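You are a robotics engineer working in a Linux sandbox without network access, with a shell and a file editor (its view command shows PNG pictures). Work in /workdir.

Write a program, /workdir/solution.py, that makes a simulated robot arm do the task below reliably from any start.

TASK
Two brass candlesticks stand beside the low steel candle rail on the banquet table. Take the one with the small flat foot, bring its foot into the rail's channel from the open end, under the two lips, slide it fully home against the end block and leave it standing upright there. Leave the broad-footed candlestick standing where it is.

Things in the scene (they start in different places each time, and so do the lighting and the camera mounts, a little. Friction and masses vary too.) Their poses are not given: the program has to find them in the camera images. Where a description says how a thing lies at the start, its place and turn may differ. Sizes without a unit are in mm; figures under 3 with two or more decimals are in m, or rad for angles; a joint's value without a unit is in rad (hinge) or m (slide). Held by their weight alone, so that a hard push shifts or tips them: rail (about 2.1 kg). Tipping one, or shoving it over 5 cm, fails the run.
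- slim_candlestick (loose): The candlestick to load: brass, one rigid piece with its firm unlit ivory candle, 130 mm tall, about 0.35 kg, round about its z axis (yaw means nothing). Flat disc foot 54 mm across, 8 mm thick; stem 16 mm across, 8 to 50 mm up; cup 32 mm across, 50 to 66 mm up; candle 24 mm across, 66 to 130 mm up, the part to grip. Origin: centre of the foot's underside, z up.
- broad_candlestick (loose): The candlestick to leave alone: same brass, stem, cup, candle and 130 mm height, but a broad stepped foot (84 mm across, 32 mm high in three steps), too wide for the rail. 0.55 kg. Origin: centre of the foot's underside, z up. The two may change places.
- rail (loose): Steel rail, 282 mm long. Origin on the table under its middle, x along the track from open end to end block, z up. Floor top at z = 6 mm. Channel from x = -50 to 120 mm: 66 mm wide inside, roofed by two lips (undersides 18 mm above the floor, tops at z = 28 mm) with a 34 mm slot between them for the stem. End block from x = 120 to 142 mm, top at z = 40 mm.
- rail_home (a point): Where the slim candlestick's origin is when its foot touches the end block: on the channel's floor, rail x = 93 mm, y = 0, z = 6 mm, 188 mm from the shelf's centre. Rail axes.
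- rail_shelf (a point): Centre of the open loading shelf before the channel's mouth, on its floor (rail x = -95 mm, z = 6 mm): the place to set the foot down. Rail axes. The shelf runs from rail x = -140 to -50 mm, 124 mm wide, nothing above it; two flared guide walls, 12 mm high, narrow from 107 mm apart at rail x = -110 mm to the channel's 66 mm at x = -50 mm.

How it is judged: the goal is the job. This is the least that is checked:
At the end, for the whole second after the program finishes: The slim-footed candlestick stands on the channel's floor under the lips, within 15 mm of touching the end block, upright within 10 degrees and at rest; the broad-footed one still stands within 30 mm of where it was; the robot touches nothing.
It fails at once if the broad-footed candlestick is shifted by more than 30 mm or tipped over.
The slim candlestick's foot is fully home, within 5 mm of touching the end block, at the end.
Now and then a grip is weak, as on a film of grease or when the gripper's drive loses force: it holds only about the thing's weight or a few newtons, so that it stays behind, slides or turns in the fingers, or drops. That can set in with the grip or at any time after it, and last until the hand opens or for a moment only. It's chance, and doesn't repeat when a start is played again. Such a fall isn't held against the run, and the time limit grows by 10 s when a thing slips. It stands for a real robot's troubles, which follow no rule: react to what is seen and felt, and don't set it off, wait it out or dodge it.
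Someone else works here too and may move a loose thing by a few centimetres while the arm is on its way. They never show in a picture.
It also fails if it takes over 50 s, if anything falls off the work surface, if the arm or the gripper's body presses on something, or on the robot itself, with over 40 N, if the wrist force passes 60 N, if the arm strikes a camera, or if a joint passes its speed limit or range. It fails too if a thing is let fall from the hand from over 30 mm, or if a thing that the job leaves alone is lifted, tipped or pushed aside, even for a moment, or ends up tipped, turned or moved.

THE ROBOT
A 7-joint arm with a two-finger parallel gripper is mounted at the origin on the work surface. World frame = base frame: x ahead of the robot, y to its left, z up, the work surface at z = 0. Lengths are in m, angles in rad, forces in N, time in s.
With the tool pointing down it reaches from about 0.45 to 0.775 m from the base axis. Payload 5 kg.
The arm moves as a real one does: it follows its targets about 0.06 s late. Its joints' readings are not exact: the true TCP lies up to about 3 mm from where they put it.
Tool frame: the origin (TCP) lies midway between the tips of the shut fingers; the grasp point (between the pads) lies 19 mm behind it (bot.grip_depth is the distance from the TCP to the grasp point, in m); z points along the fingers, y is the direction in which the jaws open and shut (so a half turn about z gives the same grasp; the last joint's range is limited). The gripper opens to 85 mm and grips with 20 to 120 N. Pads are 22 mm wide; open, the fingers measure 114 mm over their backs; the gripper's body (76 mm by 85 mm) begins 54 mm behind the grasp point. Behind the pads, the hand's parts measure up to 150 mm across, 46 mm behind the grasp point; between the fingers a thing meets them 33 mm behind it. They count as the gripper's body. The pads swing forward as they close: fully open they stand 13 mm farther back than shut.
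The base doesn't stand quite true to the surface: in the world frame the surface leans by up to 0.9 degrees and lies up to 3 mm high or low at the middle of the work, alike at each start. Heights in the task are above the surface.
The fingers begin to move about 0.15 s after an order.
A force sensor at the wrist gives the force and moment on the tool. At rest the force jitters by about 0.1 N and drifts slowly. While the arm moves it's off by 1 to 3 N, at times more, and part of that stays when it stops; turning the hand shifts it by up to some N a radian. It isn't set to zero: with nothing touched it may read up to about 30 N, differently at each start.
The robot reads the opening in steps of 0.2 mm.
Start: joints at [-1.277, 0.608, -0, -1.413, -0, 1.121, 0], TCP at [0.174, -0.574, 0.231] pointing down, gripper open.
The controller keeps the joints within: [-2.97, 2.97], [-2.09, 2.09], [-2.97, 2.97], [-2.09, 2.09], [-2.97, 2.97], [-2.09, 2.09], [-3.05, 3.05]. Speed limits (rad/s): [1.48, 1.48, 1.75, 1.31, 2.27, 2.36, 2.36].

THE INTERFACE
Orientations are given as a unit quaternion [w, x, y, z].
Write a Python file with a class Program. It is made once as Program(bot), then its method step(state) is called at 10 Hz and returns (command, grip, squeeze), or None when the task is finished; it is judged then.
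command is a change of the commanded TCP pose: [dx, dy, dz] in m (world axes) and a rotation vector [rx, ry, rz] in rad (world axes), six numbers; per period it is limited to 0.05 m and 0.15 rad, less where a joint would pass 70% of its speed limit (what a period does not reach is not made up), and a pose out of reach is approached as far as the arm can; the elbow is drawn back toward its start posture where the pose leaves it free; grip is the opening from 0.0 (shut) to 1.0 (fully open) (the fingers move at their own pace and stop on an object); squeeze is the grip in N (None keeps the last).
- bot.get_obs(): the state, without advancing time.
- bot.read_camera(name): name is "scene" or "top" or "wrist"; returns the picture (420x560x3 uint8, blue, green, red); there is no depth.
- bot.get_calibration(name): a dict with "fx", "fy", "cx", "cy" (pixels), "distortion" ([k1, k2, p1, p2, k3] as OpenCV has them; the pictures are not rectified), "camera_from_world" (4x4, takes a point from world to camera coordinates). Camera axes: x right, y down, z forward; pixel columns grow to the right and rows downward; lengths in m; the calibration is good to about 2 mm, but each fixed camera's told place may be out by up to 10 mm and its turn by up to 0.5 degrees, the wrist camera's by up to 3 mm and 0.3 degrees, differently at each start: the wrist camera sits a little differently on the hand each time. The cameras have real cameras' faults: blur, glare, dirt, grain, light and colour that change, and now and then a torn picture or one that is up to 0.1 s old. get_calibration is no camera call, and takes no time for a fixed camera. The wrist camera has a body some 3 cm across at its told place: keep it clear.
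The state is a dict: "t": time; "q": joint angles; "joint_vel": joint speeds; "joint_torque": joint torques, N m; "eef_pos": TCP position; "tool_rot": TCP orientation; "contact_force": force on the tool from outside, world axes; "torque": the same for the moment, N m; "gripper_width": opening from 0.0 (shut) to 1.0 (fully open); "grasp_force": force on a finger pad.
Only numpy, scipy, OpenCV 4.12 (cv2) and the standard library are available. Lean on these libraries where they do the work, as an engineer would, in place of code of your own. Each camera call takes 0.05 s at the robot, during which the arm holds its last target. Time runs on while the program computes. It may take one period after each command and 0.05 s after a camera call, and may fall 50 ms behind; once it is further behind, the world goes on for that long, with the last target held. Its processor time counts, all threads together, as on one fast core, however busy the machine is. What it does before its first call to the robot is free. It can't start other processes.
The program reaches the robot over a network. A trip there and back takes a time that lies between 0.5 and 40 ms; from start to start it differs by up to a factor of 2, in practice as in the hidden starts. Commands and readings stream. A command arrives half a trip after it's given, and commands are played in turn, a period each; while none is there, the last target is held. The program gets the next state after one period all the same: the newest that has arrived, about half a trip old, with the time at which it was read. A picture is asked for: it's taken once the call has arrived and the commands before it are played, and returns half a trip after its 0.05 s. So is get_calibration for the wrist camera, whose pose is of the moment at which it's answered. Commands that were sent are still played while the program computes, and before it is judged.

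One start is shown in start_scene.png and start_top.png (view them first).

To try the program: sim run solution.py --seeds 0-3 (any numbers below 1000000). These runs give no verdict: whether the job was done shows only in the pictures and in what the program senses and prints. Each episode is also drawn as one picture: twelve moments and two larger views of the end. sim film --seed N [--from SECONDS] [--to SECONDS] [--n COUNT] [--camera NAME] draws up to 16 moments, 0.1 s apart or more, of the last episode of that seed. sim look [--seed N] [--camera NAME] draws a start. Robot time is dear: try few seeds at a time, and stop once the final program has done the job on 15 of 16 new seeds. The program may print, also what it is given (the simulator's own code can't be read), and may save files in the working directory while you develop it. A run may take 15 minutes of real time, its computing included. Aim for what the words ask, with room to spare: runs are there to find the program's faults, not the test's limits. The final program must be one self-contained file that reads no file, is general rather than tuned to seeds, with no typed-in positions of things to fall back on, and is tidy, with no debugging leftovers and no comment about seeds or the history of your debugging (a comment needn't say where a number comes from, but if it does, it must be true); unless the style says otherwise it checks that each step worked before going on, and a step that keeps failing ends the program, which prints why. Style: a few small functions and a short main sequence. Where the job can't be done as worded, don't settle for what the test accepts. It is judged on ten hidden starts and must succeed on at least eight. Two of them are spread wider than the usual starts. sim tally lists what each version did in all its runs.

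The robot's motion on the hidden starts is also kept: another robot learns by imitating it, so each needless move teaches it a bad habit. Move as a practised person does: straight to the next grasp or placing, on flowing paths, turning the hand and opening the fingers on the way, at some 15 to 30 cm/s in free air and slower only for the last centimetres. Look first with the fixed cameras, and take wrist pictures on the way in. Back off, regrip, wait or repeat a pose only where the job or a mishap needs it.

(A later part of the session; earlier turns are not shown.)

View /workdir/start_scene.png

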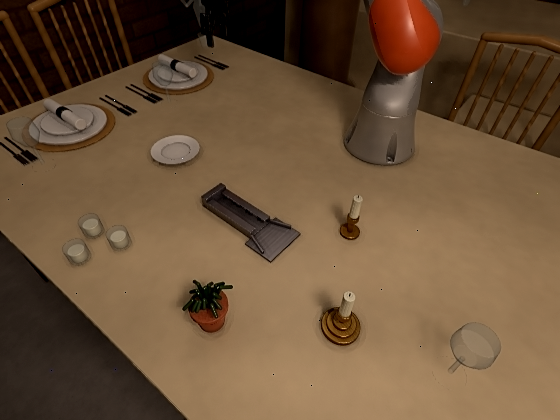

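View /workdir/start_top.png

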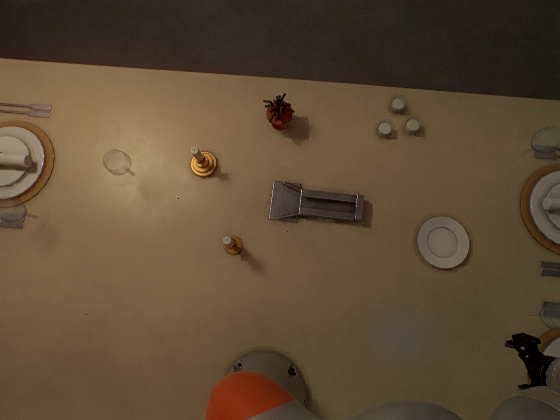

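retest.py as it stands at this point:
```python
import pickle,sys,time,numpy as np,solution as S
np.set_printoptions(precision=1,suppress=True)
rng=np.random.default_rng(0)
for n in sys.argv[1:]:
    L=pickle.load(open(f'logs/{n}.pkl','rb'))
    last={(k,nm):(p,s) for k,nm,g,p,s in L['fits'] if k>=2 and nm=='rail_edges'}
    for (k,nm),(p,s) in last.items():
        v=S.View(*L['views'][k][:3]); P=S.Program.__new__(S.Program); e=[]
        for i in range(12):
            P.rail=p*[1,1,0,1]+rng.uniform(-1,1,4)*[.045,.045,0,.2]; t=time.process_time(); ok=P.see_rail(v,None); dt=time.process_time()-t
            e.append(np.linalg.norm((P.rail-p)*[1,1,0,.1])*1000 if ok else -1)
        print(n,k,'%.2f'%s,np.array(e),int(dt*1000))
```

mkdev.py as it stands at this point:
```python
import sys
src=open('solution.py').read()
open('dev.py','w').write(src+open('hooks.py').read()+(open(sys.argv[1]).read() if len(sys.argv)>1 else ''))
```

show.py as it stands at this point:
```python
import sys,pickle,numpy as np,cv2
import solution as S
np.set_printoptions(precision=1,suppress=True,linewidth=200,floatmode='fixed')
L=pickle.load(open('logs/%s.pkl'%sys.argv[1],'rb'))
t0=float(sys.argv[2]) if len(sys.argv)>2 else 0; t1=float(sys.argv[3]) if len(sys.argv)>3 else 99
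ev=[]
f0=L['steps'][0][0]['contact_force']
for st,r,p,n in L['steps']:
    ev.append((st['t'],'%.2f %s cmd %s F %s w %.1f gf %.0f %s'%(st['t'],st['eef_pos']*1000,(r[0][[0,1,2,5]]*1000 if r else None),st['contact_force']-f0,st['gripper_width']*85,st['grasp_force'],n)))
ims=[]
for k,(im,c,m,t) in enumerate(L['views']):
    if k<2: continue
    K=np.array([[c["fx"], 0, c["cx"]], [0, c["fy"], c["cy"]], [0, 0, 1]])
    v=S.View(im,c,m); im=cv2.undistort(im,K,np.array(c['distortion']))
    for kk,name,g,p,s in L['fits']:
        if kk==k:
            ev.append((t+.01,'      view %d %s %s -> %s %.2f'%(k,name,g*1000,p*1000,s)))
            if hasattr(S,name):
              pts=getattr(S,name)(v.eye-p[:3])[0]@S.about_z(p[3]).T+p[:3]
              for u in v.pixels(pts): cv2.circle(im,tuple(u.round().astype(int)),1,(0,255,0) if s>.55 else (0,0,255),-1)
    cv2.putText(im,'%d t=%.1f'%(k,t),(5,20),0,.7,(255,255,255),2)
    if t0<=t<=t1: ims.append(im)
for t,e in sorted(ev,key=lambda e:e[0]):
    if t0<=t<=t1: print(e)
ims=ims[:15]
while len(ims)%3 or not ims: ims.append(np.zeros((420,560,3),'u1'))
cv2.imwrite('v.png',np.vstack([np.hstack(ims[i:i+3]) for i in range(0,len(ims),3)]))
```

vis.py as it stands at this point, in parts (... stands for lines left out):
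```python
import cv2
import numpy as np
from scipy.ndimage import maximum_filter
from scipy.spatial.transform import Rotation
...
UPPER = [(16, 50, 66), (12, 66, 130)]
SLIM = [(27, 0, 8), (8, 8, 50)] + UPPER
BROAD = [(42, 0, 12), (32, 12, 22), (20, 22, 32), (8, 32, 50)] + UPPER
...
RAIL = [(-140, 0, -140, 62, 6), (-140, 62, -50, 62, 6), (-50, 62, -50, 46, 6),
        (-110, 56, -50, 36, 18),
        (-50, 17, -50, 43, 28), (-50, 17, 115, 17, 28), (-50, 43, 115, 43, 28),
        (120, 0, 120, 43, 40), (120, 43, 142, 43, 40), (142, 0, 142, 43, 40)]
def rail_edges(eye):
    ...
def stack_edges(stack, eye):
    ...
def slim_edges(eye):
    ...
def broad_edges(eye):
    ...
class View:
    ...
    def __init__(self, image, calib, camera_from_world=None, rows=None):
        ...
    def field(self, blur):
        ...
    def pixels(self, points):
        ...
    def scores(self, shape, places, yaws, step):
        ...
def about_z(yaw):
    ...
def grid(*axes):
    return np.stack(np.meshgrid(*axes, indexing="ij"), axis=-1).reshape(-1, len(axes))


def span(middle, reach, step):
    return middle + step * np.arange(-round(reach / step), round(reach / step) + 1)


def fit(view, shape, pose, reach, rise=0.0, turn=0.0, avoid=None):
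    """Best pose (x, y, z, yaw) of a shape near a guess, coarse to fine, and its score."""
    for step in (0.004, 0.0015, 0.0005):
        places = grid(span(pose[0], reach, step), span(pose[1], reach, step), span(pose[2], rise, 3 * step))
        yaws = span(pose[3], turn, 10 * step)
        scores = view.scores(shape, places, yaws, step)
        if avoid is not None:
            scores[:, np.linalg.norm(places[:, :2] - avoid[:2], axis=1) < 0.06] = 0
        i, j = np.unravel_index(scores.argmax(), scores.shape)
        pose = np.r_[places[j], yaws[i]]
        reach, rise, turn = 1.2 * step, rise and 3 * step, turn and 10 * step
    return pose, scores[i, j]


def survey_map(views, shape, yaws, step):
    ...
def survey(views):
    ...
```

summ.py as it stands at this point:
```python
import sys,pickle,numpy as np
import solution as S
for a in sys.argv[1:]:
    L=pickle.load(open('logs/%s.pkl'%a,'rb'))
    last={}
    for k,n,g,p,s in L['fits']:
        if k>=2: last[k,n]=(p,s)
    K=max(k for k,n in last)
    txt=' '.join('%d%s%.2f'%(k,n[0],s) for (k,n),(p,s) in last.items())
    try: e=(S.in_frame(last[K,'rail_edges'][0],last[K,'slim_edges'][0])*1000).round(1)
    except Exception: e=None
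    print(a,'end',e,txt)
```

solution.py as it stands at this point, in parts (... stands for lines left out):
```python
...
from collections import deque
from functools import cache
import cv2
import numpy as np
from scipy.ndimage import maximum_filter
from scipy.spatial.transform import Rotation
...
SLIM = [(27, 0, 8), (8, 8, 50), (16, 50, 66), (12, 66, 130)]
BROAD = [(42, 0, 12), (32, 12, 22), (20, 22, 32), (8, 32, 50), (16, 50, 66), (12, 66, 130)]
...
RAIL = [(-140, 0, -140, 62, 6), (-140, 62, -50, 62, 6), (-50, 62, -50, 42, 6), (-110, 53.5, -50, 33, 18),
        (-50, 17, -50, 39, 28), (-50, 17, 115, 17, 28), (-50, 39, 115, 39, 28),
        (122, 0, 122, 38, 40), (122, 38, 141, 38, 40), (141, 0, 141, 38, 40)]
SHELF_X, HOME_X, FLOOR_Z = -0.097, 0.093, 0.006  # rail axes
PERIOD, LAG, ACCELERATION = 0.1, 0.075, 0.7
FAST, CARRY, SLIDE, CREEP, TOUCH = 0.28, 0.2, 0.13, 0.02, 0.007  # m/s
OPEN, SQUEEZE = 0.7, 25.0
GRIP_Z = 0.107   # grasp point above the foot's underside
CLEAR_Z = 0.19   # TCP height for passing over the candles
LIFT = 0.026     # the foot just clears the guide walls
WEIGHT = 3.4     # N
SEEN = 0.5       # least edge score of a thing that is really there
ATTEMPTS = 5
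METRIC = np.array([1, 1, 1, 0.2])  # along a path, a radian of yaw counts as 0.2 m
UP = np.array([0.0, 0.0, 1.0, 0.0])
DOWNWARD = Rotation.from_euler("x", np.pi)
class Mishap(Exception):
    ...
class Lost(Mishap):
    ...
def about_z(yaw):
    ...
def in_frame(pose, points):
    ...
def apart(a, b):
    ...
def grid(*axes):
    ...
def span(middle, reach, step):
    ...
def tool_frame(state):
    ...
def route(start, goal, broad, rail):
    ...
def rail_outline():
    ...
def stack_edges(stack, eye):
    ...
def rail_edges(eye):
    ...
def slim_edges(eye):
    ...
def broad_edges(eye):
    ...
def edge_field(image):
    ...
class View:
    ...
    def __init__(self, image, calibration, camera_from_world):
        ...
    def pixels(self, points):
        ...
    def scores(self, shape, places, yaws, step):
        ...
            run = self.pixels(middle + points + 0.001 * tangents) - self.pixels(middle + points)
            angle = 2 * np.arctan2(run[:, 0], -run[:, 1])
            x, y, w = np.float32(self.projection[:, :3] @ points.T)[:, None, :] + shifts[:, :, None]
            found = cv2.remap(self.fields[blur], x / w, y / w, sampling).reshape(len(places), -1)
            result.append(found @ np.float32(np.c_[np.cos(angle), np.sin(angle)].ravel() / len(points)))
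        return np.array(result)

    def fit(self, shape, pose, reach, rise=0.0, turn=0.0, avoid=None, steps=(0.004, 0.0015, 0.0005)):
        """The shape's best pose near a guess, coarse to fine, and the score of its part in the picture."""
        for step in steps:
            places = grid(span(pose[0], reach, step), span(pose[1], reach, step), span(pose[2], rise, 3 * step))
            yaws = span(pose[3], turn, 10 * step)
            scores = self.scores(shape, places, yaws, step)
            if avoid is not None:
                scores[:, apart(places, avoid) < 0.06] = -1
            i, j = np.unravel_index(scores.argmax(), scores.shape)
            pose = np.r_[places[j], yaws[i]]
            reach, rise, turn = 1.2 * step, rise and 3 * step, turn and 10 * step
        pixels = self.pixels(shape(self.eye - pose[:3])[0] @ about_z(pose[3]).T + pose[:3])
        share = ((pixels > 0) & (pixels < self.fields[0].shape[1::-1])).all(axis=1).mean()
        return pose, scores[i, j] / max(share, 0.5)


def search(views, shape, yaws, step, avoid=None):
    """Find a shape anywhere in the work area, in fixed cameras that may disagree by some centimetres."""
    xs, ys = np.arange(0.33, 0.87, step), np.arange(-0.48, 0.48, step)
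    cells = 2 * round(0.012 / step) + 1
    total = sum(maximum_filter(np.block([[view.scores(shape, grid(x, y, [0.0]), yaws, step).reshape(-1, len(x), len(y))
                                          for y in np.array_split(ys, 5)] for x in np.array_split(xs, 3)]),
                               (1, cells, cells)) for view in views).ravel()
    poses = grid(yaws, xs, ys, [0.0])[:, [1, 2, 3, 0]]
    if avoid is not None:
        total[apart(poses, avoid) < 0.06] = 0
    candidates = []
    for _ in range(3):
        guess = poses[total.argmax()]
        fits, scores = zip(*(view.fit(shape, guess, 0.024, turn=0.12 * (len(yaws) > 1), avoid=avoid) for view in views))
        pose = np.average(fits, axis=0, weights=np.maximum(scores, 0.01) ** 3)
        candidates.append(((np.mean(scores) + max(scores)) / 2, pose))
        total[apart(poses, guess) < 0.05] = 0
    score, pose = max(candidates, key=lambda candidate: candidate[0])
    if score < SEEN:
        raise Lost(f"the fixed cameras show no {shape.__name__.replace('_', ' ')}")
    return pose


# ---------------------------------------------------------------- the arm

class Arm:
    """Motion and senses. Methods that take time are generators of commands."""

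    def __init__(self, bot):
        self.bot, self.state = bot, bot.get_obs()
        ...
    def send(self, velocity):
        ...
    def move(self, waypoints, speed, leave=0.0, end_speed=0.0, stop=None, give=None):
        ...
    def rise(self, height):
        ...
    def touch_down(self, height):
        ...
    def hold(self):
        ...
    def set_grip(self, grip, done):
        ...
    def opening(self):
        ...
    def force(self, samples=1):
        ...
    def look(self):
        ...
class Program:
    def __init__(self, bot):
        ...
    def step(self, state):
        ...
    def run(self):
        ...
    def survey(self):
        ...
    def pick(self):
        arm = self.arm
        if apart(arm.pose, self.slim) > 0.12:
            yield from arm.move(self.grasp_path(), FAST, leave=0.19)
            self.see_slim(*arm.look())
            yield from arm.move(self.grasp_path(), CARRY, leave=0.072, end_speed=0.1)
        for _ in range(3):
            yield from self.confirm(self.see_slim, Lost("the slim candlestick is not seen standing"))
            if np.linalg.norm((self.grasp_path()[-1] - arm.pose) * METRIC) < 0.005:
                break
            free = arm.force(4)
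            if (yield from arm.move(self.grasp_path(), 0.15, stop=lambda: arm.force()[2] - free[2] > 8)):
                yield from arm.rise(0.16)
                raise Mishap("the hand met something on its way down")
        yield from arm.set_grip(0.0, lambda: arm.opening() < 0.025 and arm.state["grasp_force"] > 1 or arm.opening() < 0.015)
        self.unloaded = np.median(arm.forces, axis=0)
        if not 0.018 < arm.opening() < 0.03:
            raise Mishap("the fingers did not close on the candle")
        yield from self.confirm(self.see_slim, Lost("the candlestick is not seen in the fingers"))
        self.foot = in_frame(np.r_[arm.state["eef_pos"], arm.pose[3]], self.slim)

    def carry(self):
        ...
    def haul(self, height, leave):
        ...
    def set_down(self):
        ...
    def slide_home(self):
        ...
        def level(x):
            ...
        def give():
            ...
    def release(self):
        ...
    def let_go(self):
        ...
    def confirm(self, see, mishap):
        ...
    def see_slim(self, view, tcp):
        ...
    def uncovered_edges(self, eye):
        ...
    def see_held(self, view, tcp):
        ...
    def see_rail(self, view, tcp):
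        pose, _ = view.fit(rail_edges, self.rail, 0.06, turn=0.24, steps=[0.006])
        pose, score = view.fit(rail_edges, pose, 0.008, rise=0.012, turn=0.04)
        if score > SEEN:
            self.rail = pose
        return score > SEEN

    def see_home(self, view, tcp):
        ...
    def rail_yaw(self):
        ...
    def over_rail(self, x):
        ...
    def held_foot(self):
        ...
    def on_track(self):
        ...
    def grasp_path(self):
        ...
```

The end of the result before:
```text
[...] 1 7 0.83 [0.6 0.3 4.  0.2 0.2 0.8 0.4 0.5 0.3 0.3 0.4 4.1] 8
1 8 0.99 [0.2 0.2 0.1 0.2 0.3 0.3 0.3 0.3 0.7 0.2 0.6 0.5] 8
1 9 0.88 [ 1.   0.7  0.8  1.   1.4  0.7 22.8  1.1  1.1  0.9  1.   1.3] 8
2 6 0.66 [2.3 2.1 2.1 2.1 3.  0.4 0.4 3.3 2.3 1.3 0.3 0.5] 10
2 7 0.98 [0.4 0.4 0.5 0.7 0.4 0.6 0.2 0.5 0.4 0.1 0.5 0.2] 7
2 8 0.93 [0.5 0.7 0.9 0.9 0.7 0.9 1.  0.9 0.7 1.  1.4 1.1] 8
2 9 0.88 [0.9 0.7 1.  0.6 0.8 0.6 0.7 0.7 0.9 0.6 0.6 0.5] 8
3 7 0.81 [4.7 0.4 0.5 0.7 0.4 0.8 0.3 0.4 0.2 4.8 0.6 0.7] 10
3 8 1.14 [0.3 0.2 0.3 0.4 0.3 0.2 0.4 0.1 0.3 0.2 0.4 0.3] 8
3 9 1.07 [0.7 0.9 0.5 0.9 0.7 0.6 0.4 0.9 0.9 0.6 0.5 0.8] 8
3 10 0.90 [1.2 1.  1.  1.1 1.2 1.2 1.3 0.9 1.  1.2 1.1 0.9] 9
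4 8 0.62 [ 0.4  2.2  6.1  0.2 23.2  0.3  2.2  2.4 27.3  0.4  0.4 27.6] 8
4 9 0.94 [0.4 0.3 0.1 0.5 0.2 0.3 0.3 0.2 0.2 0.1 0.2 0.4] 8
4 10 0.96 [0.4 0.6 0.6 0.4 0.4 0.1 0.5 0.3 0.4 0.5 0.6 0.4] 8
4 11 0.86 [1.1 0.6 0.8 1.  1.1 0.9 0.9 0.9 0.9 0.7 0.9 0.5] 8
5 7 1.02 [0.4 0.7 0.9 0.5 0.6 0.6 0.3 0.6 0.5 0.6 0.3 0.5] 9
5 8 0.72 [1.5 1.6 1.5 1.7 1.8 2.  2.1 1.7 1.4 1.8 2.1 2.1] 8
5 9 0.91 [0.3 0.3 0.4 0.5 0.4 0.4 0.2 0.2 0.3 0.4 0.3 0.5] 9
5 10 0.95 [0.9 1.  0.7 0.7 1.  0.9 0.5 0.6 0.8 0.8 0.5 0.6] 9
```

```bash
cd /workdir; python3 - <<'E'
s=open('solution.py').read()
def rep(a,b):
    global s
    assert s.count(a)==1,(s.count(a),a)
    s=s.replace(a,b)
rep("turn=0.0, avoid=None, steps=(0.004, 0.0015, 0.0005)):","turn=0.0, avoid=None):")
rep("for step in steps:","for step in (0.004, 0.0015, 0.0005):")
rep('''        pose, _ = view.fit(rail_edges, self.rail, 0.06, turn=0.24, steps=[0.006])
        pose, score = view.fit(rail_edges, pose, 0.008, rise=0.012, turn=0.04)
''','''        xs, ys, yaws = span(self.rail[0], 0.06, 0.005), span(self.rail[1], 0.06, 0.005), span(self.rail[3], 0.25, 0.05)
        scores = view.scores(rail_edges, grid(xs, ys, [0.0]), yaws, 0.005)
        pose, score = max((view.fit(rail_edges, guess, 0.004, rise=0.012, turn=0.04)
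                           for guess in peaks(scores, yaws, xs, ys, 0.012)), key=lambda fit: fit[1])
''')
a=s.index("def search(");b=s.index("# ---------------------------------------------------------------- the arm")
s=s[:a]+'''def peaks(scores, yaws, xs, ys, spacing, avoid=None):
    """The three best poses of a scored grid that lie this far apart."""
    poses, scores = grid(yaws, xs, ys, [0.0])[:, [1, 2, 3, 0]], scores.ravel()
    if avoid is not None:
        scores[apart(poses, avoid) < 0.06] = -1
    for _ in range(3):
        best = poses[scores.argmax()]
        scores[apart(poses, best) < spacing] = -1
        yield best


def search(views, shape, yaws, step, avoid=None):
    """Find a shape anywhere in the work area, in fixed cameras that may disagree by some centimetres."""
    xs, ys = np.arange(0.33, 0.87, step), np.arange(-0.48, 0.48, step)
    cells, total = 2 * round(0.012 / step) + 1, 0
    for view in views:
        tiles = [[view.scores(shape, grid(x, y, [0.0]), yaws, step).reshape(-1, len(x), len(y))
                  for y in np.array_split(ys, 5)] for x in np.array_split(xs, 3)]
        total += maximum_filter(np.block(tiles), (1, cells, cells))
    found = []
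    for guess in peaks(total, yaws, xs, ys, 0.05, avoid):
        poses, scores = zip(*(view.fit(shape, guess, 0.024, turn=0.12 * (len(yaws) > 1), avoid=avoid) for view in views))
        found.append((np.average(poses, axis=0, weights=np.maximum(scores, 0.01) ** 3), (np.mean(scores) + max(scores)) / 2))
    pose, score = max(found, key=lambda fit: fit[1])
    if score < SEEN:
        raise Lost(f"the fixed cameras show no {shape.__name__.replace('_', ' ')}")
    return pose


'''+s[b:]
rep("if np.linalg.norm((self.grasp_path()[-1] - arm.pose) * METRIC) < 0.005:","if (abs(self.grasp_path()[-1] - arm.pose) < [0.005, 0.005, 0.009, 0.35]).all():")
open('solution.py','w').write(s)
E
OMP_NUM_THREADS=1 OPENBLAS_NUM_THREADS=1 python3 retest.py 0 1 2 3 4 5 | awk '{print}' | head -30;  python3 mkdev.py; sim run dev.py --seeds 6-11 | grep -v drawn; python3 summ.py 6 7 8 9 10 11
```

```text
0 6 0.55 [5.8 1.8 2.4 6.7 2.4 8.7 6.5 2.4 6.7 0.4 5.1 5.5] 27
0 7 0.79 [0.1 0.3 0.2 1.2 0.2 0.2 0.4 0.2 0.3 0.3 0.3 0.4] 31
0 8 0.87 [0.2 0.2 0.3 0.7 0.2 0.2 0.6 0.4 0.3 0.4 0.7 0.3] 32
0 9 1.08 [0.8 0.9 1.  0.7 0.9 0.8 0.7 0.7 1.  0.9 0.6 0.7] 33
1 6 1.04 [0.4 0.1 0.4 0.2 0.  0.4 0.2 0.5 0.2 0.5 0.2 0.7] 36
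1 7 0.83 [0.6 0.3 0.4 0.2 0.2 0.8 0.4 0.5 0.3 0.3 0.4 0.5] 34
1 8 0.99 [0.2 0.2 0.1 0.2 0.3 0.3 0.3 0.3 0.7 0.2 0.6 0.5] 32
1 9 0.88 [1.  1.2 0.8 1.  1.4 0.7 1.  1.1 1.1 0.9 1.  1.3] 34
2 6 0.66 [2.3 2.5 0.4 2.1 3.  2.1 2.1 0.6 2.3 2.3 0.6 2.2] 40
2 7 0.98 [0.4 0.4 0.5 0.7 0.4 0.6 0.2 0.5 0.4 0.1 0.5 0.2] 27
2 8 0.93 [0.5 0.7 0.9 0.9 0.7 0.9 1.  0.9 0.7 1.  0.9 1.1] 30
2 9 0.88 [0.9 0.7 1.  0.6 0.8 0.6 0.7 0.7 0.9 0.6 0.6 0.5] 32
3 7 0.81 [0.8 0.4 0.5 0.7 0.4 0.8 0.3 0.4 0.2 0.3 0.6 0.7] 38
3 8 1.14 [0.3 0.2 0.3 0.4 0.3 0.2 0.4 0.1 0.3 0.2 0.4 0.3] 32
3 9 1.07 [0.7 0.9 0.5 0.9 0.7 0.6 0.4 0.9 0.9 0.6 0.5 0.8] 29
3 10 0.90 [1.2 1.  1.  1.1 1.2 1.2 1.3 0.9 1.  1.2 1.1 0.9] 34
4 8 0.62 [ 5.2 11.8  5.4  9.4  5.4 23.4  5.8 23.3  6.   5.4  6.2  5.3] 30
4 9 0.94 [0.4 0.3 0.1 0.5 0.2 0.3 0.3 0.2 0.2 0.1 0.2 0.4] 38
4 10 0.96 [0.4 0.6 0.6 0.4 0.4 0.1 0.5 0.3 0.4 0.5 0.6 0.4] 29
4 11 0.86 [1.1 0.6 0.8 1.  1.1 0.9 0.9 0.9 0.9 0.7 0.9 0.5] 34
5 7 1.02 [0.4 0.7 0.9 0.5 0.6 0.6 0.3 0.6 0.5 0.6 0.3 0.5] 35
5 8 0.72 [1.5 1.6 2.1 1.7 1.8 2.  2.1 1.7 1.9 1.8 2.1 2.1] 33
5 9 0.91 [0.3 0.3 0.4 0.5 0.4 0.4 0.2 0.2 0.3 0.4 0.3 0.5] 28
5 10 0.95 [0.9 1.  0.7 0.7 1.  0.9 0.5 0.6 0.8 0.8 0.5 0.6] 33
seed 6: ran (13.29 s, 0.63 s of it while the program computed)
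  peaks (forces smoothed over 0.04 s; joint_speed as a share of its limit): {'wrist_N': 13.96, 'joint_speed': 0.52}
  printed:
    The candlestick is home.
    log 9
seed 7: ran (14.42 s, 0.68 s of it while the program computed)
  peaks (forces smoothed over 0.04 s; joint_speed as a share of its limit): {'wrist_N': 10.6, 'joint_speed': 0.56}
  printed:
    The candlestick is home.
    log 8
seed 8: ran (13.42 s, 0.66 s of it while the program computed)
  peaks (forces smoothed over 0.04 s; joint_speed as a share of its limit): {'wrist_N': 13.45, 'joint_speed': 0.51}; upsets: ['slim_candlestick was moved 16 mm at 4.0 s']
  printed:
    The candlestick is home.
    log 6
seed 9: ran (13.35 s, 0.68 s of it while the program computed)
  peaks (forces smoothed over 0.04 s; joint_speed as a share of its limit): {'wrist_N': 9.66, 'joint_speed': 0.43}; upsets: ['slim_candlestick was moved 22 mm at 3.9 s']
  printed:
    The candlestick is home.
    log 7
seed 10: ran (14.57 s, 0.63 s of it while the program computed)
  peaks (forces smoothed over 0.04 s; joint_speed as a share of its limit): {'wrist_N': 15.72, 'joint_speed': 0.54}
  printed:
    The candlestick is home.
    log 10
seed 11: ran (14.91 s, 0.53 s of it while the program computed)
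  peaks (forces smoothed over 0.04 s; joint_speed as a share of its limit): {'wrist_N': 25.86, 'joint_speed': 0.53}
  printed:
    The candlestick is home.
    log 11
6 run
6 end [108.1  -0.5   0.9] 2b1.03 2s0.77 3b1.06 3s1.04 4b0.99 4s0.97 5b1.12 5s0.95 6s0.96 7s0.92 7r0.73 8s0.98 8r0.72 9r0.70 10r0.76 10b0.00 10s0.79
7 end [85.9 -3.4  0.3] 2b0.94 2s0.83 3b0.99 3s0.91 4b1.01 4s0.96 5b1.10 5s0.91 6s0.86 7s0.84 7r0.71 8s0.94 8r0.53 9r0.55 10r0.68 10b0.00 10s0.72
8 end [65.5  0.9  3.6] 2b0.93 2s1.05 3b0.21 3s0.97 4b0.00 4s0.95 5b0.00 5s1.23 6s1.22 7s1.15 7r0.88 8s1.23 8r0.48 9r0.49 10r0.64 10b0.00 10s0.81
9 end [ 94.5 -16.6   3.1] 2b0.08 2s0.54 3b0.13 3s0.75 4b0.06 4s0.68 5b0.06 5s0.70 6s0.64 7s0.57 7r0.45 8s0.59 9s0.62 9r0.33 10r0.40 11r0.34 11b0.00 11s0.59
10 end [ 97.4 -10.3  21.3] 2b0.64 2s1.01 3b0.73 3s1.02 4b0.33 4s1.01 5b0.47 5s1.34 6s1.27 7s1.21 7r0.58 8s1.21 8r0.60 9r0.53 10r0.45 10b0.00 10s0.70
11 end [91.3 -9.6 19.8] 2b0.82 2s0.81 3b0.98 3s0.83 4b0.71 4s0.82 5b0.77 5s1.04 6s1.01 7s0.99 7r0.99 8s0.99 9s0.93 10s0.99 11s1.01 12s1.02 12r0.73 13r0.66 14r0.43 14b0.00 14s0.82
```

```bash
cd /workdir; python3 - <<'E'
s=open('solution.py').read()
def rep(a,b):
    global s
    assert s.count(a)==1,(s.count(a),a)
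    s=s.replace(a,b)
rep("turn=0.0, avoid=None):\n        \"\"\"The shape","turn=0.0, avoid=None, steps=(0.004, 0.0015, 0.0005)):\n        \"\"\"The shape")
rep("for step in (0.004, 0.0015, 0.0005):","for step in steps:")
rep('''        pose, score = max((view.fit(rail_edges, guess, 0.004, rise=0.012, turn=0.04)
                           for guess in peaks(scores, yaws, xs, ys, 0.012)), key=lambda fit: fit[1])
''','''        pose, _ = max((view.fit(rail_edges, guess, 0.006, rise=0.012, turn=0.03, steps=[0.0015])
                       for guess in peaks(scores, yaws, xs, ys, 0.012)), key=lambda fit: fit[1])
        pose, score = view.fit(rail_edges, pose, 0.002, rise=0.003, turn=0.01, steps=[0.0005])
''')
open('solution.py','w').write(s)
t=open('summ.py').read()
t=t.replace("if k>=2: last[k,n]=(p,s)","if k>=2 and s>last.get((k,n),(0,-9))[1]: last[k,n]=(p,s)")
open('summ.py','w').write(t)
E
OMP_NUM_THREADS=1 OPENBLAS_NUM_THREADS=1 python3 retest.py 4 9;python3 summ.py 6 7 8 9 10 11; python3 show.py 11 6 10.5 | grep -v rail_e| cut -c1-140; python3 show.py 9 >/dev/null
```

View /workdir/v.png

```text
4 8 0.62 [6.4 6.5 9.2 6.3 5.8 6.8 8.6 5.1 6.8 6.5 5.5 8.5] 20
4 9 0.94 [0.1 0.3 0.2 0.3 0.2 0.2 0.2 0.2 0.4 0.3 0.3 0.4] 19
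4 10 0.96 [0.6 0.5 0.2 0.4 0.6 0.2 0.2 0.7 0.3 0.6 0.3 0.4] 20
4 11 0.86 [0.9 1.1 0.8 0.8 0.9 0.9 0.7 0.7 0.8 0.6 0.6 0.7] 22
9 7 0.45 [8.3 6.8 8.7 9.2 8.4 5.4 8.2 8.6 8.2 8.2 8.2 8.9] 22
9 9 0.33 [-1.  32.9 33.1 33.4 33.4 33.2 33.1 33.1 33.4 33.  33.4 33.1] 23
9 10 0.40 [21.1 21.  21.  21.1 21.2 21.  21.  20.9 21.  21.1 20.9 20.9] 22
9 11 0.34 [25.8 26.2 25.7 32.8 26.1 28.1 28.1 25.7 25.8 28.1 26.3 27.9] 24
6 end [93.3 -0.5  2.4] 2b1.03 2s0.77 3b1.06 3s1.04 4b0.99 4s0.97 5b1.12 5s0.95 6s0.96 7s0.92 7r1.38 8s0.98 8r1.24 9r1.12 10r1.08 10b0.00 10s0.79
7 end [95.2 -3.1  0.3] 2b0.94 2s0.83 3b0.99 3s0.91 4b1.01 4s0.96 5b1.10 5s0.91 6s0.86 7s0.84 7r0.85 8s0.94 8r0.83 9r0.91 10r0.93 10b0.00 10s0.72
8 end [94.6  0.9  3.6] 2b0.93 2s1.05 3b0.21 3s0.97 4b0.00 4s0.95 5b0.00 5s1.23 6s1.22 7s1.15 7r1.24 8s1.23 8r1.05 9r0.98 10r1.19 10b0.00 10s0.81
9 end [94.7  4.   3.1] 2b0.08 2s0.54 3b0.13 3s0.75 4b0.06 4s0.68 5b0.06 5s0.70 6s0.64 7s0.57 7r0.68 8s0.59 9s0.62 9r0.69 10r0.70 11r0.59 11b0.00 11s0.59
10 end [95.5  1.6  3.3] 2b0.64 2s1.01 3b0.73 3s1.02 4b0.33 4s1.01 5b0.47 5s1.34 6s1.27 7s1.21 7r1.09 8s1.21 8r1.06 9r1.14 10r1.13 10b0.00 10s0.70
11 end [93.5  0.9  0.3] 2b0.82 2s0.81 3b0.98 3s0.83 4b0.71 4s0.82 5b0.77 5s1.04 6s1.01 7s0.99 7r1.34 8s0.99 9s0.93 10s0.99 11s1.01 12s1.02 12r1.19 13r1.14 14r0.97 14b0.00 14s0.82
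6.00 [524.9 306.8  91.2] cmd [ 0.0  0.0 10.0  0.0] F [-0.0 -0.2 -5.3] w 23.1 gf 29 carry/move cpu0
6.10 [524.9 306.8  99.0] cmd [0.0 0.0 5.5 0.0] F [-0.4 -0.4 -3.7] w 23.1 gf 29 carry/move cpu0
      view 6 slim_edges [516.4 309.1  21.2   0.0] -> [516.4 309.1  21.2   0.0] 1.01
6.20 [525.1 307.0 107.9] cmd [-0.5 -6.9  4.8  0.0] F [ 0.2  0.3 -2.3] w 23.1 gf 29 carry/haul/move cpu26
6.38 [524.7 305.0 113.1] cmd [ -0.8 -13.3   2.0  -0.1] F [-0.8  1.2 -4.6] w 23.1 gf 29 carry/haul/move cpu0
6.47 [524.3 296.3 117.1] cmd [ -0.7 -19.4  -1.5  -0.1] F [-0.7  2.2 -3.5] w 23.1 gf 29 carry/haul/move cpu0
6.58 [523.6 281.2 118.1] cmd [ -0.2 -20.0  -0.7  -0.1] F [ 0.6  1.5 -2.9] w 23.1 gf 29 carry/haul/move cpu0
6.67 [523.0 261.4 116.8] cmd [  0.1 -20.0  -0.4   0.0] F [ 0.3 -0.0 -4.4] w 23.1 gf 29 carry/haul/move cpu0
6.78 [522.9 241.3 116.2] cmd [  0.3 -20.0  -0.2   0.0] F [ 0.9  0.6 -3.7] w 23.1 gf 29 carry/haul/move cpu0
6.88 [523.0 221.3 115.8] cmd [  0.5 -20.0  -0.2   0.0] F [ 0.5  1.0 -3.2] w 23.1 gf 29 carry/haul/move cpu1
6.97 [523.4 201.4 115.6] cmd [  0.7 -20.0  -0.1   0.0] F [ 1.3 -0.5 -3.3] w 23.1 gf 29 carry/haul/move cpu0
7.08 [523.9 181.4 115.5] cmd [  0.9 -20.0  -0.1   0.0] F [ 0.0  0.5 -3.4] w 23.1 gf 29 carry/haul/move cpu0
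7.17 [524.7 161.4 115.4] cmd [  1.1 -20.0  -0.0   0.0] F [-1.0  0.2 -3.2] w 23.1 gf 29 carry/haul/move cpu0
7.28 [525.6 141.4 115.4] cmd [  1.2 -20.0  -0.0   0.0] F [ 0.6  0.9 -3.4] w 23.1 gf 29 carry/haul/move cpu0
7.38 [526.7 121.5 115.4] cmd [  1.3 -20.0  -0.0   0.0] F [ 0.3  0.5 -4.6] w 23.1 gf 29 carry/haul/move cpu0
7.47 [528.0 101.5 115.3] cmd [  1.5 -19.9  -0.0   0.0] F [-0.2  0.2 -4.0] w 23.1 gf 29 carry/haul/move cpu0
7.58 [529.4  81.6 115.3] cmd [  1.6 -19.9  -0.0   0.0] F [-0.4  0.5 -3.8] w 23.1 gf 29 carry/haul/move cpu0
7.67 [530.9  61.6 115.3] cmd [  1.7 -19.9  -0.0   0.0] F [-0.4  1.2 -2.7] w 23.1 gf 29 carry/haul/move cpu0
7.78 [532.5  41.7 115.3] cmd [  1.8 -19.9  -0.0   0.0] F [ 0.6 -0.8 -2.3] w 23.1 gf 29 carry/haul/move cpu0
7.88 [534.2  21.8 115.3] cmd [  1.9 -19.9  -0.0   0.0] F [-0.2 -0.4 -2.7] w 23.1 gf 29 carry/haul/move cpu0
      view 7 slim_edges [527.7  -1.5  27.4   0.0] -> [527.7  -1.5  25.9   0.0] 0.99
7.97 [536.0   1.9 115.3] cmd [  2.6 -19.8  -0.0  -3.6] F [-0.2  1.0 -2.3] w 23.1 gf 29 carry/haul/move cpu67
      view 8 slim_edges [529.9 -19.8  27.4   0.0] -> [528.9 -19.3  24.4   0.0] 0.99
8.21 [538.1 -17.6 115.3] cmd [  2.6 -19.8  -0.0  -2.9] F [-0.0  4.7 -3.2] w 23.1 gf 29 carry/haul/move cpu25
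      view 9 slim_edges [532.6 -40.9  27.4   0.0] -> [531.6 -40.4  24.4   0.0] 0.93
8.38 [540.6 -37.7 115.3] cmd [  2.6 -19.7  -0.0  -3.2] F [-0.6  4.3 -2.7] w 23.1 gf 29 carry/haul/move cpu27
8.57 [543.2 -57.4 115.3] cmd [  2.1 -15.8  -0.0  -2.5] F [ 0.2  4.3 -3.7] w 23.1 gf 29 carry/haul/move cpu0
      view 10 slim_edges [537.3 -77.3  27.4   0.0] -> [537.3 -77.3  25.9   0.0] 0.99
8.67 [545.6 -76.0 115.3] cmd [  1.5 -11.9  -0.0  -1.8] F [ 0.6 -1.2 -2.5] w 23.1 gf 29 carry/haul/move cpu26
      view 11 slim_edges [539.1 -91.2  27.3   0.0] -> [538.1 -90.7  24.3   0.0] 1.01
      view 12 slim_edges [539.7 -96.5  27.4   0.0] -> [539.7 -96.5  25.9   0.0] 1.02
8.84 [547.5 -90.9 115.3] cmd [ 0.6 -5.9 -3.4  1.8] F [-0.5  2.7 -2.6] w 23.1 gf 29 set_down/move cpu84
9.08 [ 548.8 -100.9  114.3] cmd [-0.3 -0.5 -5.9  4.4] F [ 0.0  1.4 -2.6] w 23.1 gf 29 set_down/move cpu0
9.18 [ 549.1 -105.4  110.2] cmd [-0.3 -0.5 -5.9  4.5] F [ 0.8 -1.8 -2.3] w 23.1 gf 29 set_down/move cpu0
9.28 [ 548.7 -105.9  104.3] cmd [-0.2 -0.4 -4.0  3.1] F [ 0.6  0.2 -3.3] w 23.1 gf 29 set_down/move cpu0
9.38 [ 548.4 -106.2   98.9] cmd [ 0.0  0.0 -0.7  0.0] F [ 0.3  0.5 -4.0] w 23.1 gf 29 set_down/touch_down/move cpu1
9.48 [ 548.2 -106.5   95.8] cmd [ 0.0  0.0 -0.7  0.1] F [-0.1  0.1 -4.3] w 23.1 gf 29 set_down/touch_down/move cpu0
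9.58 [ 548.3 -106.5   95.1] cmd [ 0.0  0.0 -0.7  0.0] F [ 0.2 -0.1 -3.4] w 23.1 gf 29 set_down/touch_down/move cpu0
9.68 [ 548.3 -106.5   94.4] cmd [ 0.0  0.0 -0.7  0.0] F [ 0.2  0.0 -3.3] w 23.1 gf 29 set_down/touch_down/move cpu0
9.78 [ 548.3 -106.5   93.7] cmd [ 0.0  0.0 -0.7  0.0] F [ 0.1  0.3 -3.0] w 23.1 gf 29 set_down/touch_down/move cpu0
9.88 [ 548.3 -106.6   93.0] cmd [ 0.0  0.0 -0.7  0.0] F [-0.3  0.2 -2.8] w 23.1 gf 29 set_down/touch_down/move cpu0
9.98 [ 548.3 -106.5   92.3] cmd [ 0.0  0.0 -0.7  0.0] F [-0.1  0.3 -2.8] w 23.1 gf 29 set_down/touch_down/move cpu0
10.08 [ 548.3 -106.5   91.6] cmd [ 0.0  0.0 -0.7  0.0] F [ 0.1  0.5 -3.0] w 23.1 gf 29 set_down/touch_down/move cpu0
10.18 [ 548.3 -106.5   90.9] cmd [ 0.0  0.0 -0.7  0.0] F [-0.0  0.1 -2.7] w 23.1 gf 29 set_down/touch_down/move cpu0
10.28 [ 548.5 -106.7   90.6] cmd [0.0 0.0 0.7 0.0] F [-4.2 -0.7 21.5] w 23.1 gf 31 set_down cpu0
10.38 [ 548.6 -106.7   90.6] cmd [-2.3 -6.6  0.8  0.0] F [-2.1 -0.3 14.1] w 23.1 gf 31 slide_home/move cpu53
```

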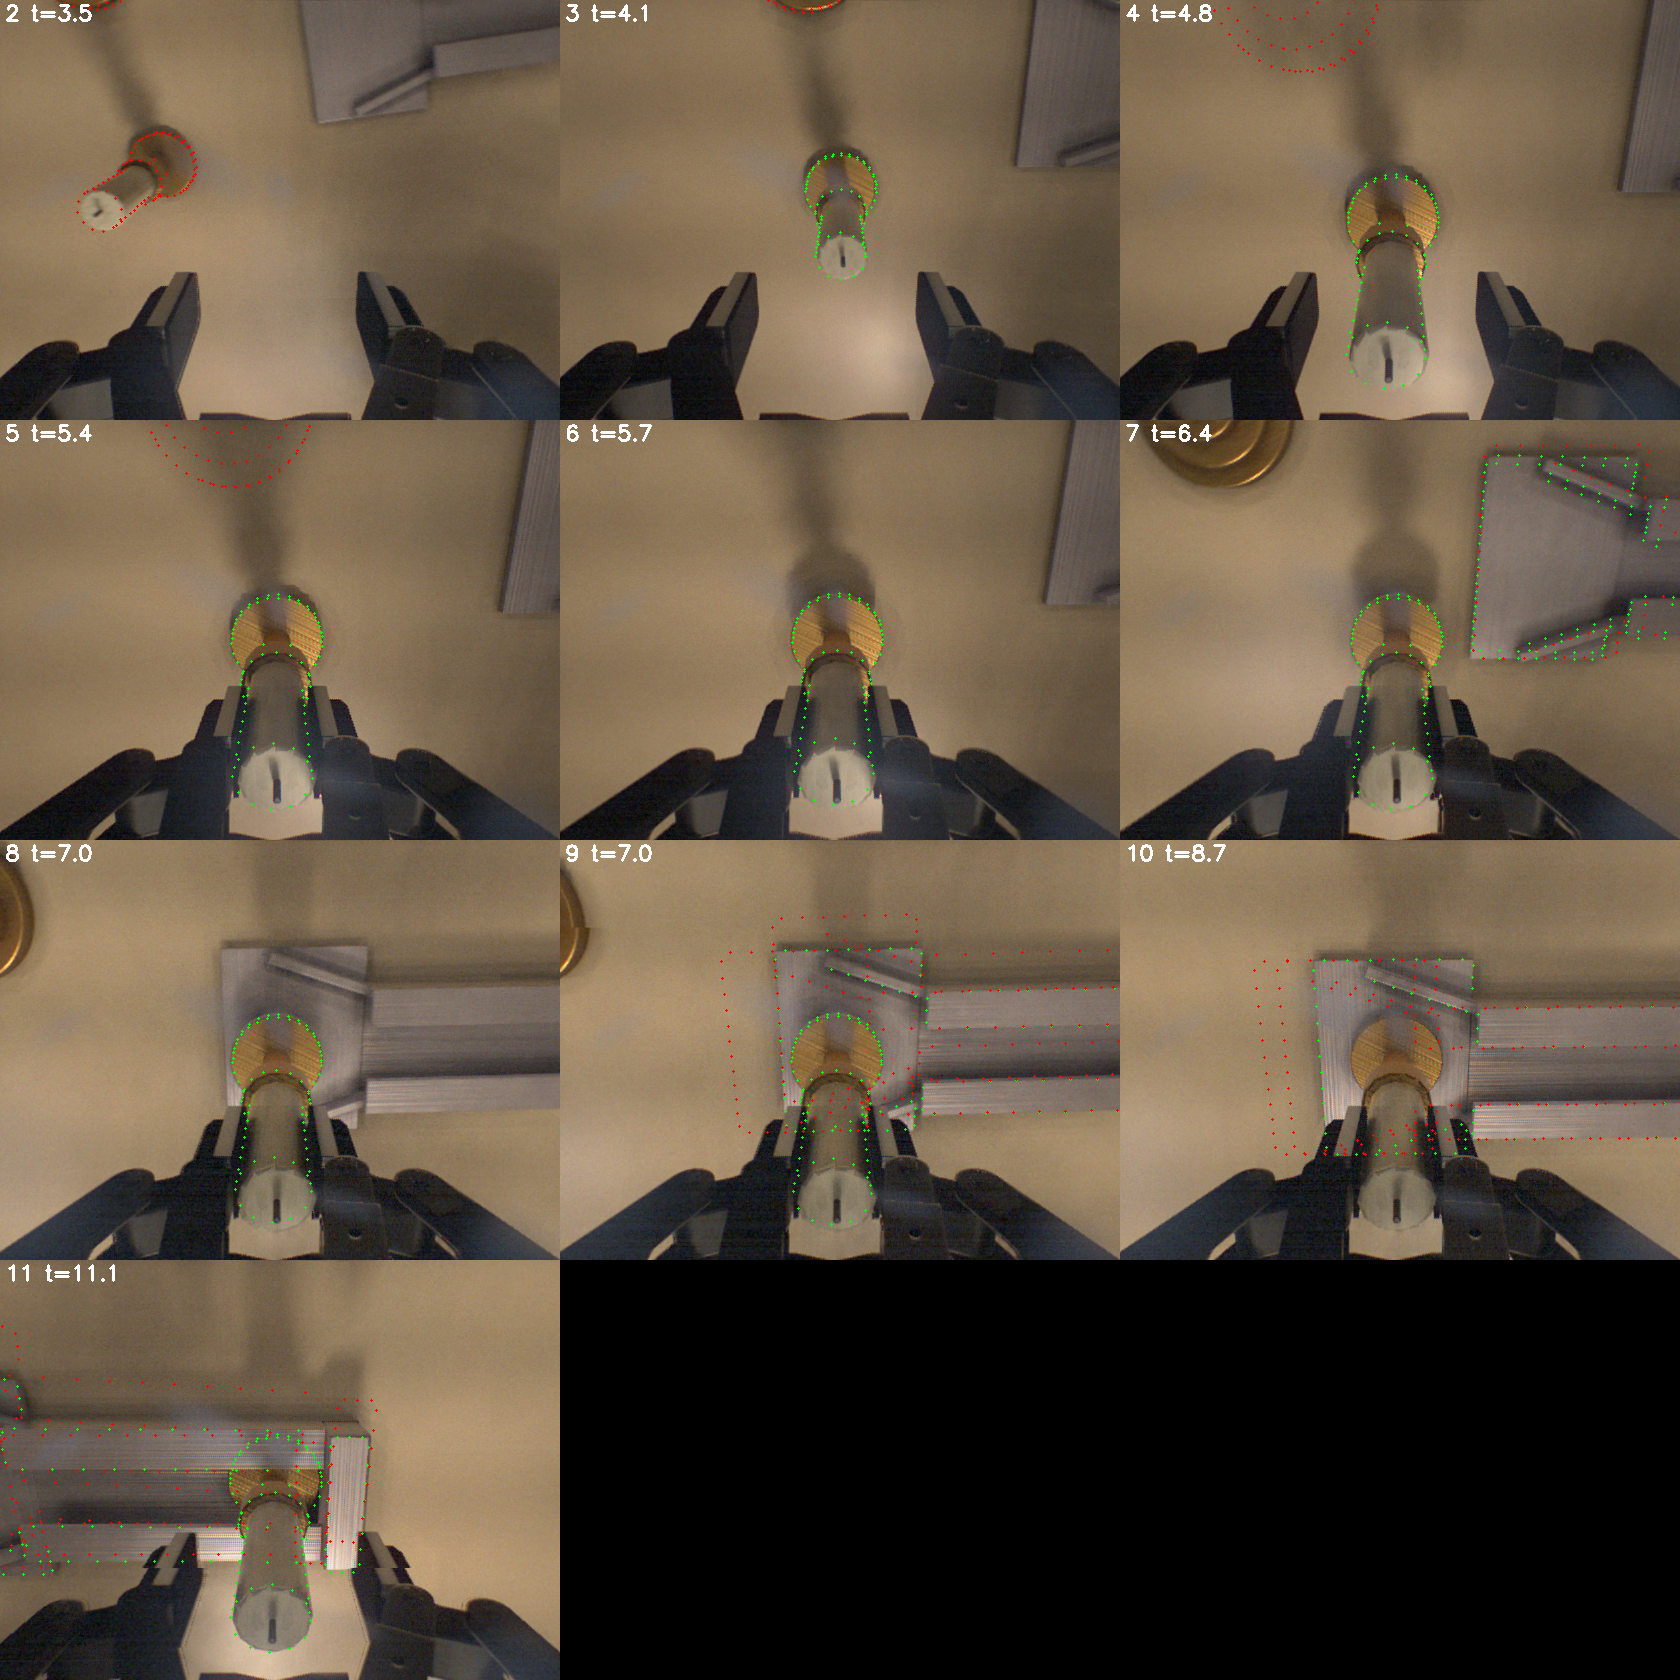

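```bash
cd /workdir; python3 show.py 11 3.4 6.3 | cut -c1-140
```

View /workdir/v.png

```text
3.48 [448.1 107.4 203.2] cmd [ 9.9 25.6 -1.2 26.4] F [0.9 0.2 1.1] w 59.5 gf 0 pick/move cpu0
3.58 [458.0 133.0 202.0] cmd [ 9.9 25.6 -1.2 26.4] F [ 0.1 -1.0  1.2] w 59.5 gf 0 pick/move cpu0
3.68 [468.0 158.6 200.8] cmd [ 9.9 25.6 -1.2 26.4] F [-0.6  0.9  1.1] w 59.5 gf 0 pick/move cpu0
3.78 [477.9 184.3 199.6] cmd [ 9.9 25.6 -1.2 26.4] F [ 0.5  0.2 -0.1] w 59.5 gf 0 pick/move cpu0
      view 2 broad_edges [615.5 203.0   0.0   0.0] -> [620.5 212.5   0.0   0.0] 0.82
      view 2 slim_edges [513.9 305.1   0.0   0.0] -> [515.9 313.1  -4.5   0.0] 0.81
3.88 [487.8 209.9 198.4] cmd [ 7.3 19.4 -0.8 18.3] F [ 1.1  1.1 -0.5] w 59.5 gf 0 pick/move cpu27
4.06 [496.9 233.9 197.1] cmd [ 6.9 18.5 -0.8 17.1] F [-0.8 -3.9 -0.2] w 59.5 gf 0 pick/move cpu0
4.16 [504.0 252.7 196.5] cmd [ 6.8 18.3 -2.8 17.0] F [ 0.3 -0.8 -1.2] w 59.5 gf 0 pick/move cpu0
4.26 [510.9 271.3 195.1] cmd [ 5.8 15.5 -9.1 14.4] F [ 0.1  0.6 -0.6] w 59.5 gf 0 pick/move cpu0
4.36 [517.4 288.9 190.5] cmd [  3.6   9.7 -12.3   9.1] F [2.0 0.5 0.8] w 59.5 gf 0 pick/move cpu0
4.46 [522.5 302.7 180.4] cmd [  1.2   3.3 -13.0   3.1] F [0.1 1.4 1.3] w 59.5 gf 0 pick/move cpu0
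      view 3 broad_edges [620.5 212.5   0.0   0.0] -> [620.0 209.5   0.0   0.0] 0.98
      view 3 slim_edges [515.9 313.1  -4.5   0.0] -> [516.4 311.6  -3.0   0.0] 0.83
4.56 [525.3 310.6 167.8] cmd [ -0.4  -2.3 -14.8  -1.5] F [-0.2  0.5 -0.1] w 59.5 gf 0 pick/move cpu29
4.74 [526.2 312.3 154.2] cmd [ -0.2  -1.3 -14.9  -0.7] F [0.1 1.6 2.4] w 59.5 gf 0 pick/move cpu0
4.84 [525.8 310.1 139.5] cmd [ -0.2  -0.8 -15.0  -0.4] F [ 0.4 -0.5  0.2] w 59.5 gf 0 pick/move cpu0
4.94 [525.5 308.9 124.5] cmd [ -0.1  -0.7 -13.1  -0.4] F [ 1.3 -0.7 -0.2] w 59.5 gf 0 pick/move cpu0
5.04 [525.3 308.1 110.1] cmd [-0.1 -0.5 -8.9 -0.2] F [-0.1 -0.6  0.4] w 59.5 gf 0 pick/move cpu0
5.14 [525.1 307.4  98.1] cmd [-0.0 -0.1 -2.5 -0.0] F [-0.2  0.4 -0.2] w 59.5 gf 0 pick/move cpu0
      view 4 broad_edges [620.0 209.5   0.0   0.0] -> [620.5 209.5   0.0   0.0] 0.71
      view 4 slim_edges [516.4 311.6  -3.0   0.0] -> [516.4 311.6  -4.5   0.0] 0.82
5.24 [524.9 306.9  91.0] cmd [0.0 0.0 0.0 0.0] F [ 0.5 -0.3 -0.9] w 59.5 gf 0 pick/set_grip/hold cpu29
5.42 [525.1 306.9  89.3] cmd [0.0 0.0 0.0 0.0] F [0.1 0.1 0.3] w 59.5 gf 0 pick/set_grip/hold cpu0
5.52 [525.1 307.0  89.4] cmd [0.0 0.0 0.0 0.0] F [0.1 0.1 0.3] w 57.1 gf 0 pick/set_grip/hold cpu0
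5.62 [525.1 307.0  89.4] cmd [0.0 0.0 0.0 0.0] F [ 0.2  0.1 -0.1] w 42.6 gf 0 pick/set_grip/hold cpu0
5.72 [525.1 307.0  89.4] cmd [0.0 0.0 0.0 0.0] F [0.8 2.5 1.8] w 27.6 gf 2 pick/set_grip/hold cpu0
      view 5 broad_edges [620.5 209.5   0.0   0.0] -> [620.0 208.5   0.0   0.0] 0.77
      view 5 slim_edges [516.4 311.6  -4.5   0.0] -> [516.4 309.1   1.5   0.0] 1.04
5.82 [525.1 307.0  89.4] cmd [0.0 0.0 7.0 0.0] F [ 0.1 -0.4  1.5] w 23.1 gf 29 carry/move cpu26
6.00 [524.9 306.8  91.2] cmd [ 0.0  0.0 10.0  0.0] F [-0.0 -0.2 -5.3] w 23.1 gf 29 carry/move cpu0
6.10 [524.9 306.8  99.0] cmd [0.0 0.0 5.5 0.0] F [-0.4 -0.4 -3.7] w 23.1 gf 29 carry/move cpu0
      view 6 slim_edges [516.4 309.1  21.2   0.0] -> [516.4 309.1  21.2   0.0] 1.01
6.20 [525.1 307.0 107.9] cmd [-0.5 -6.9  4.8  0.0] F [ 0.2  0.3 -2.3] w 23.1 gf 29 carry/haul/move cpu26
```

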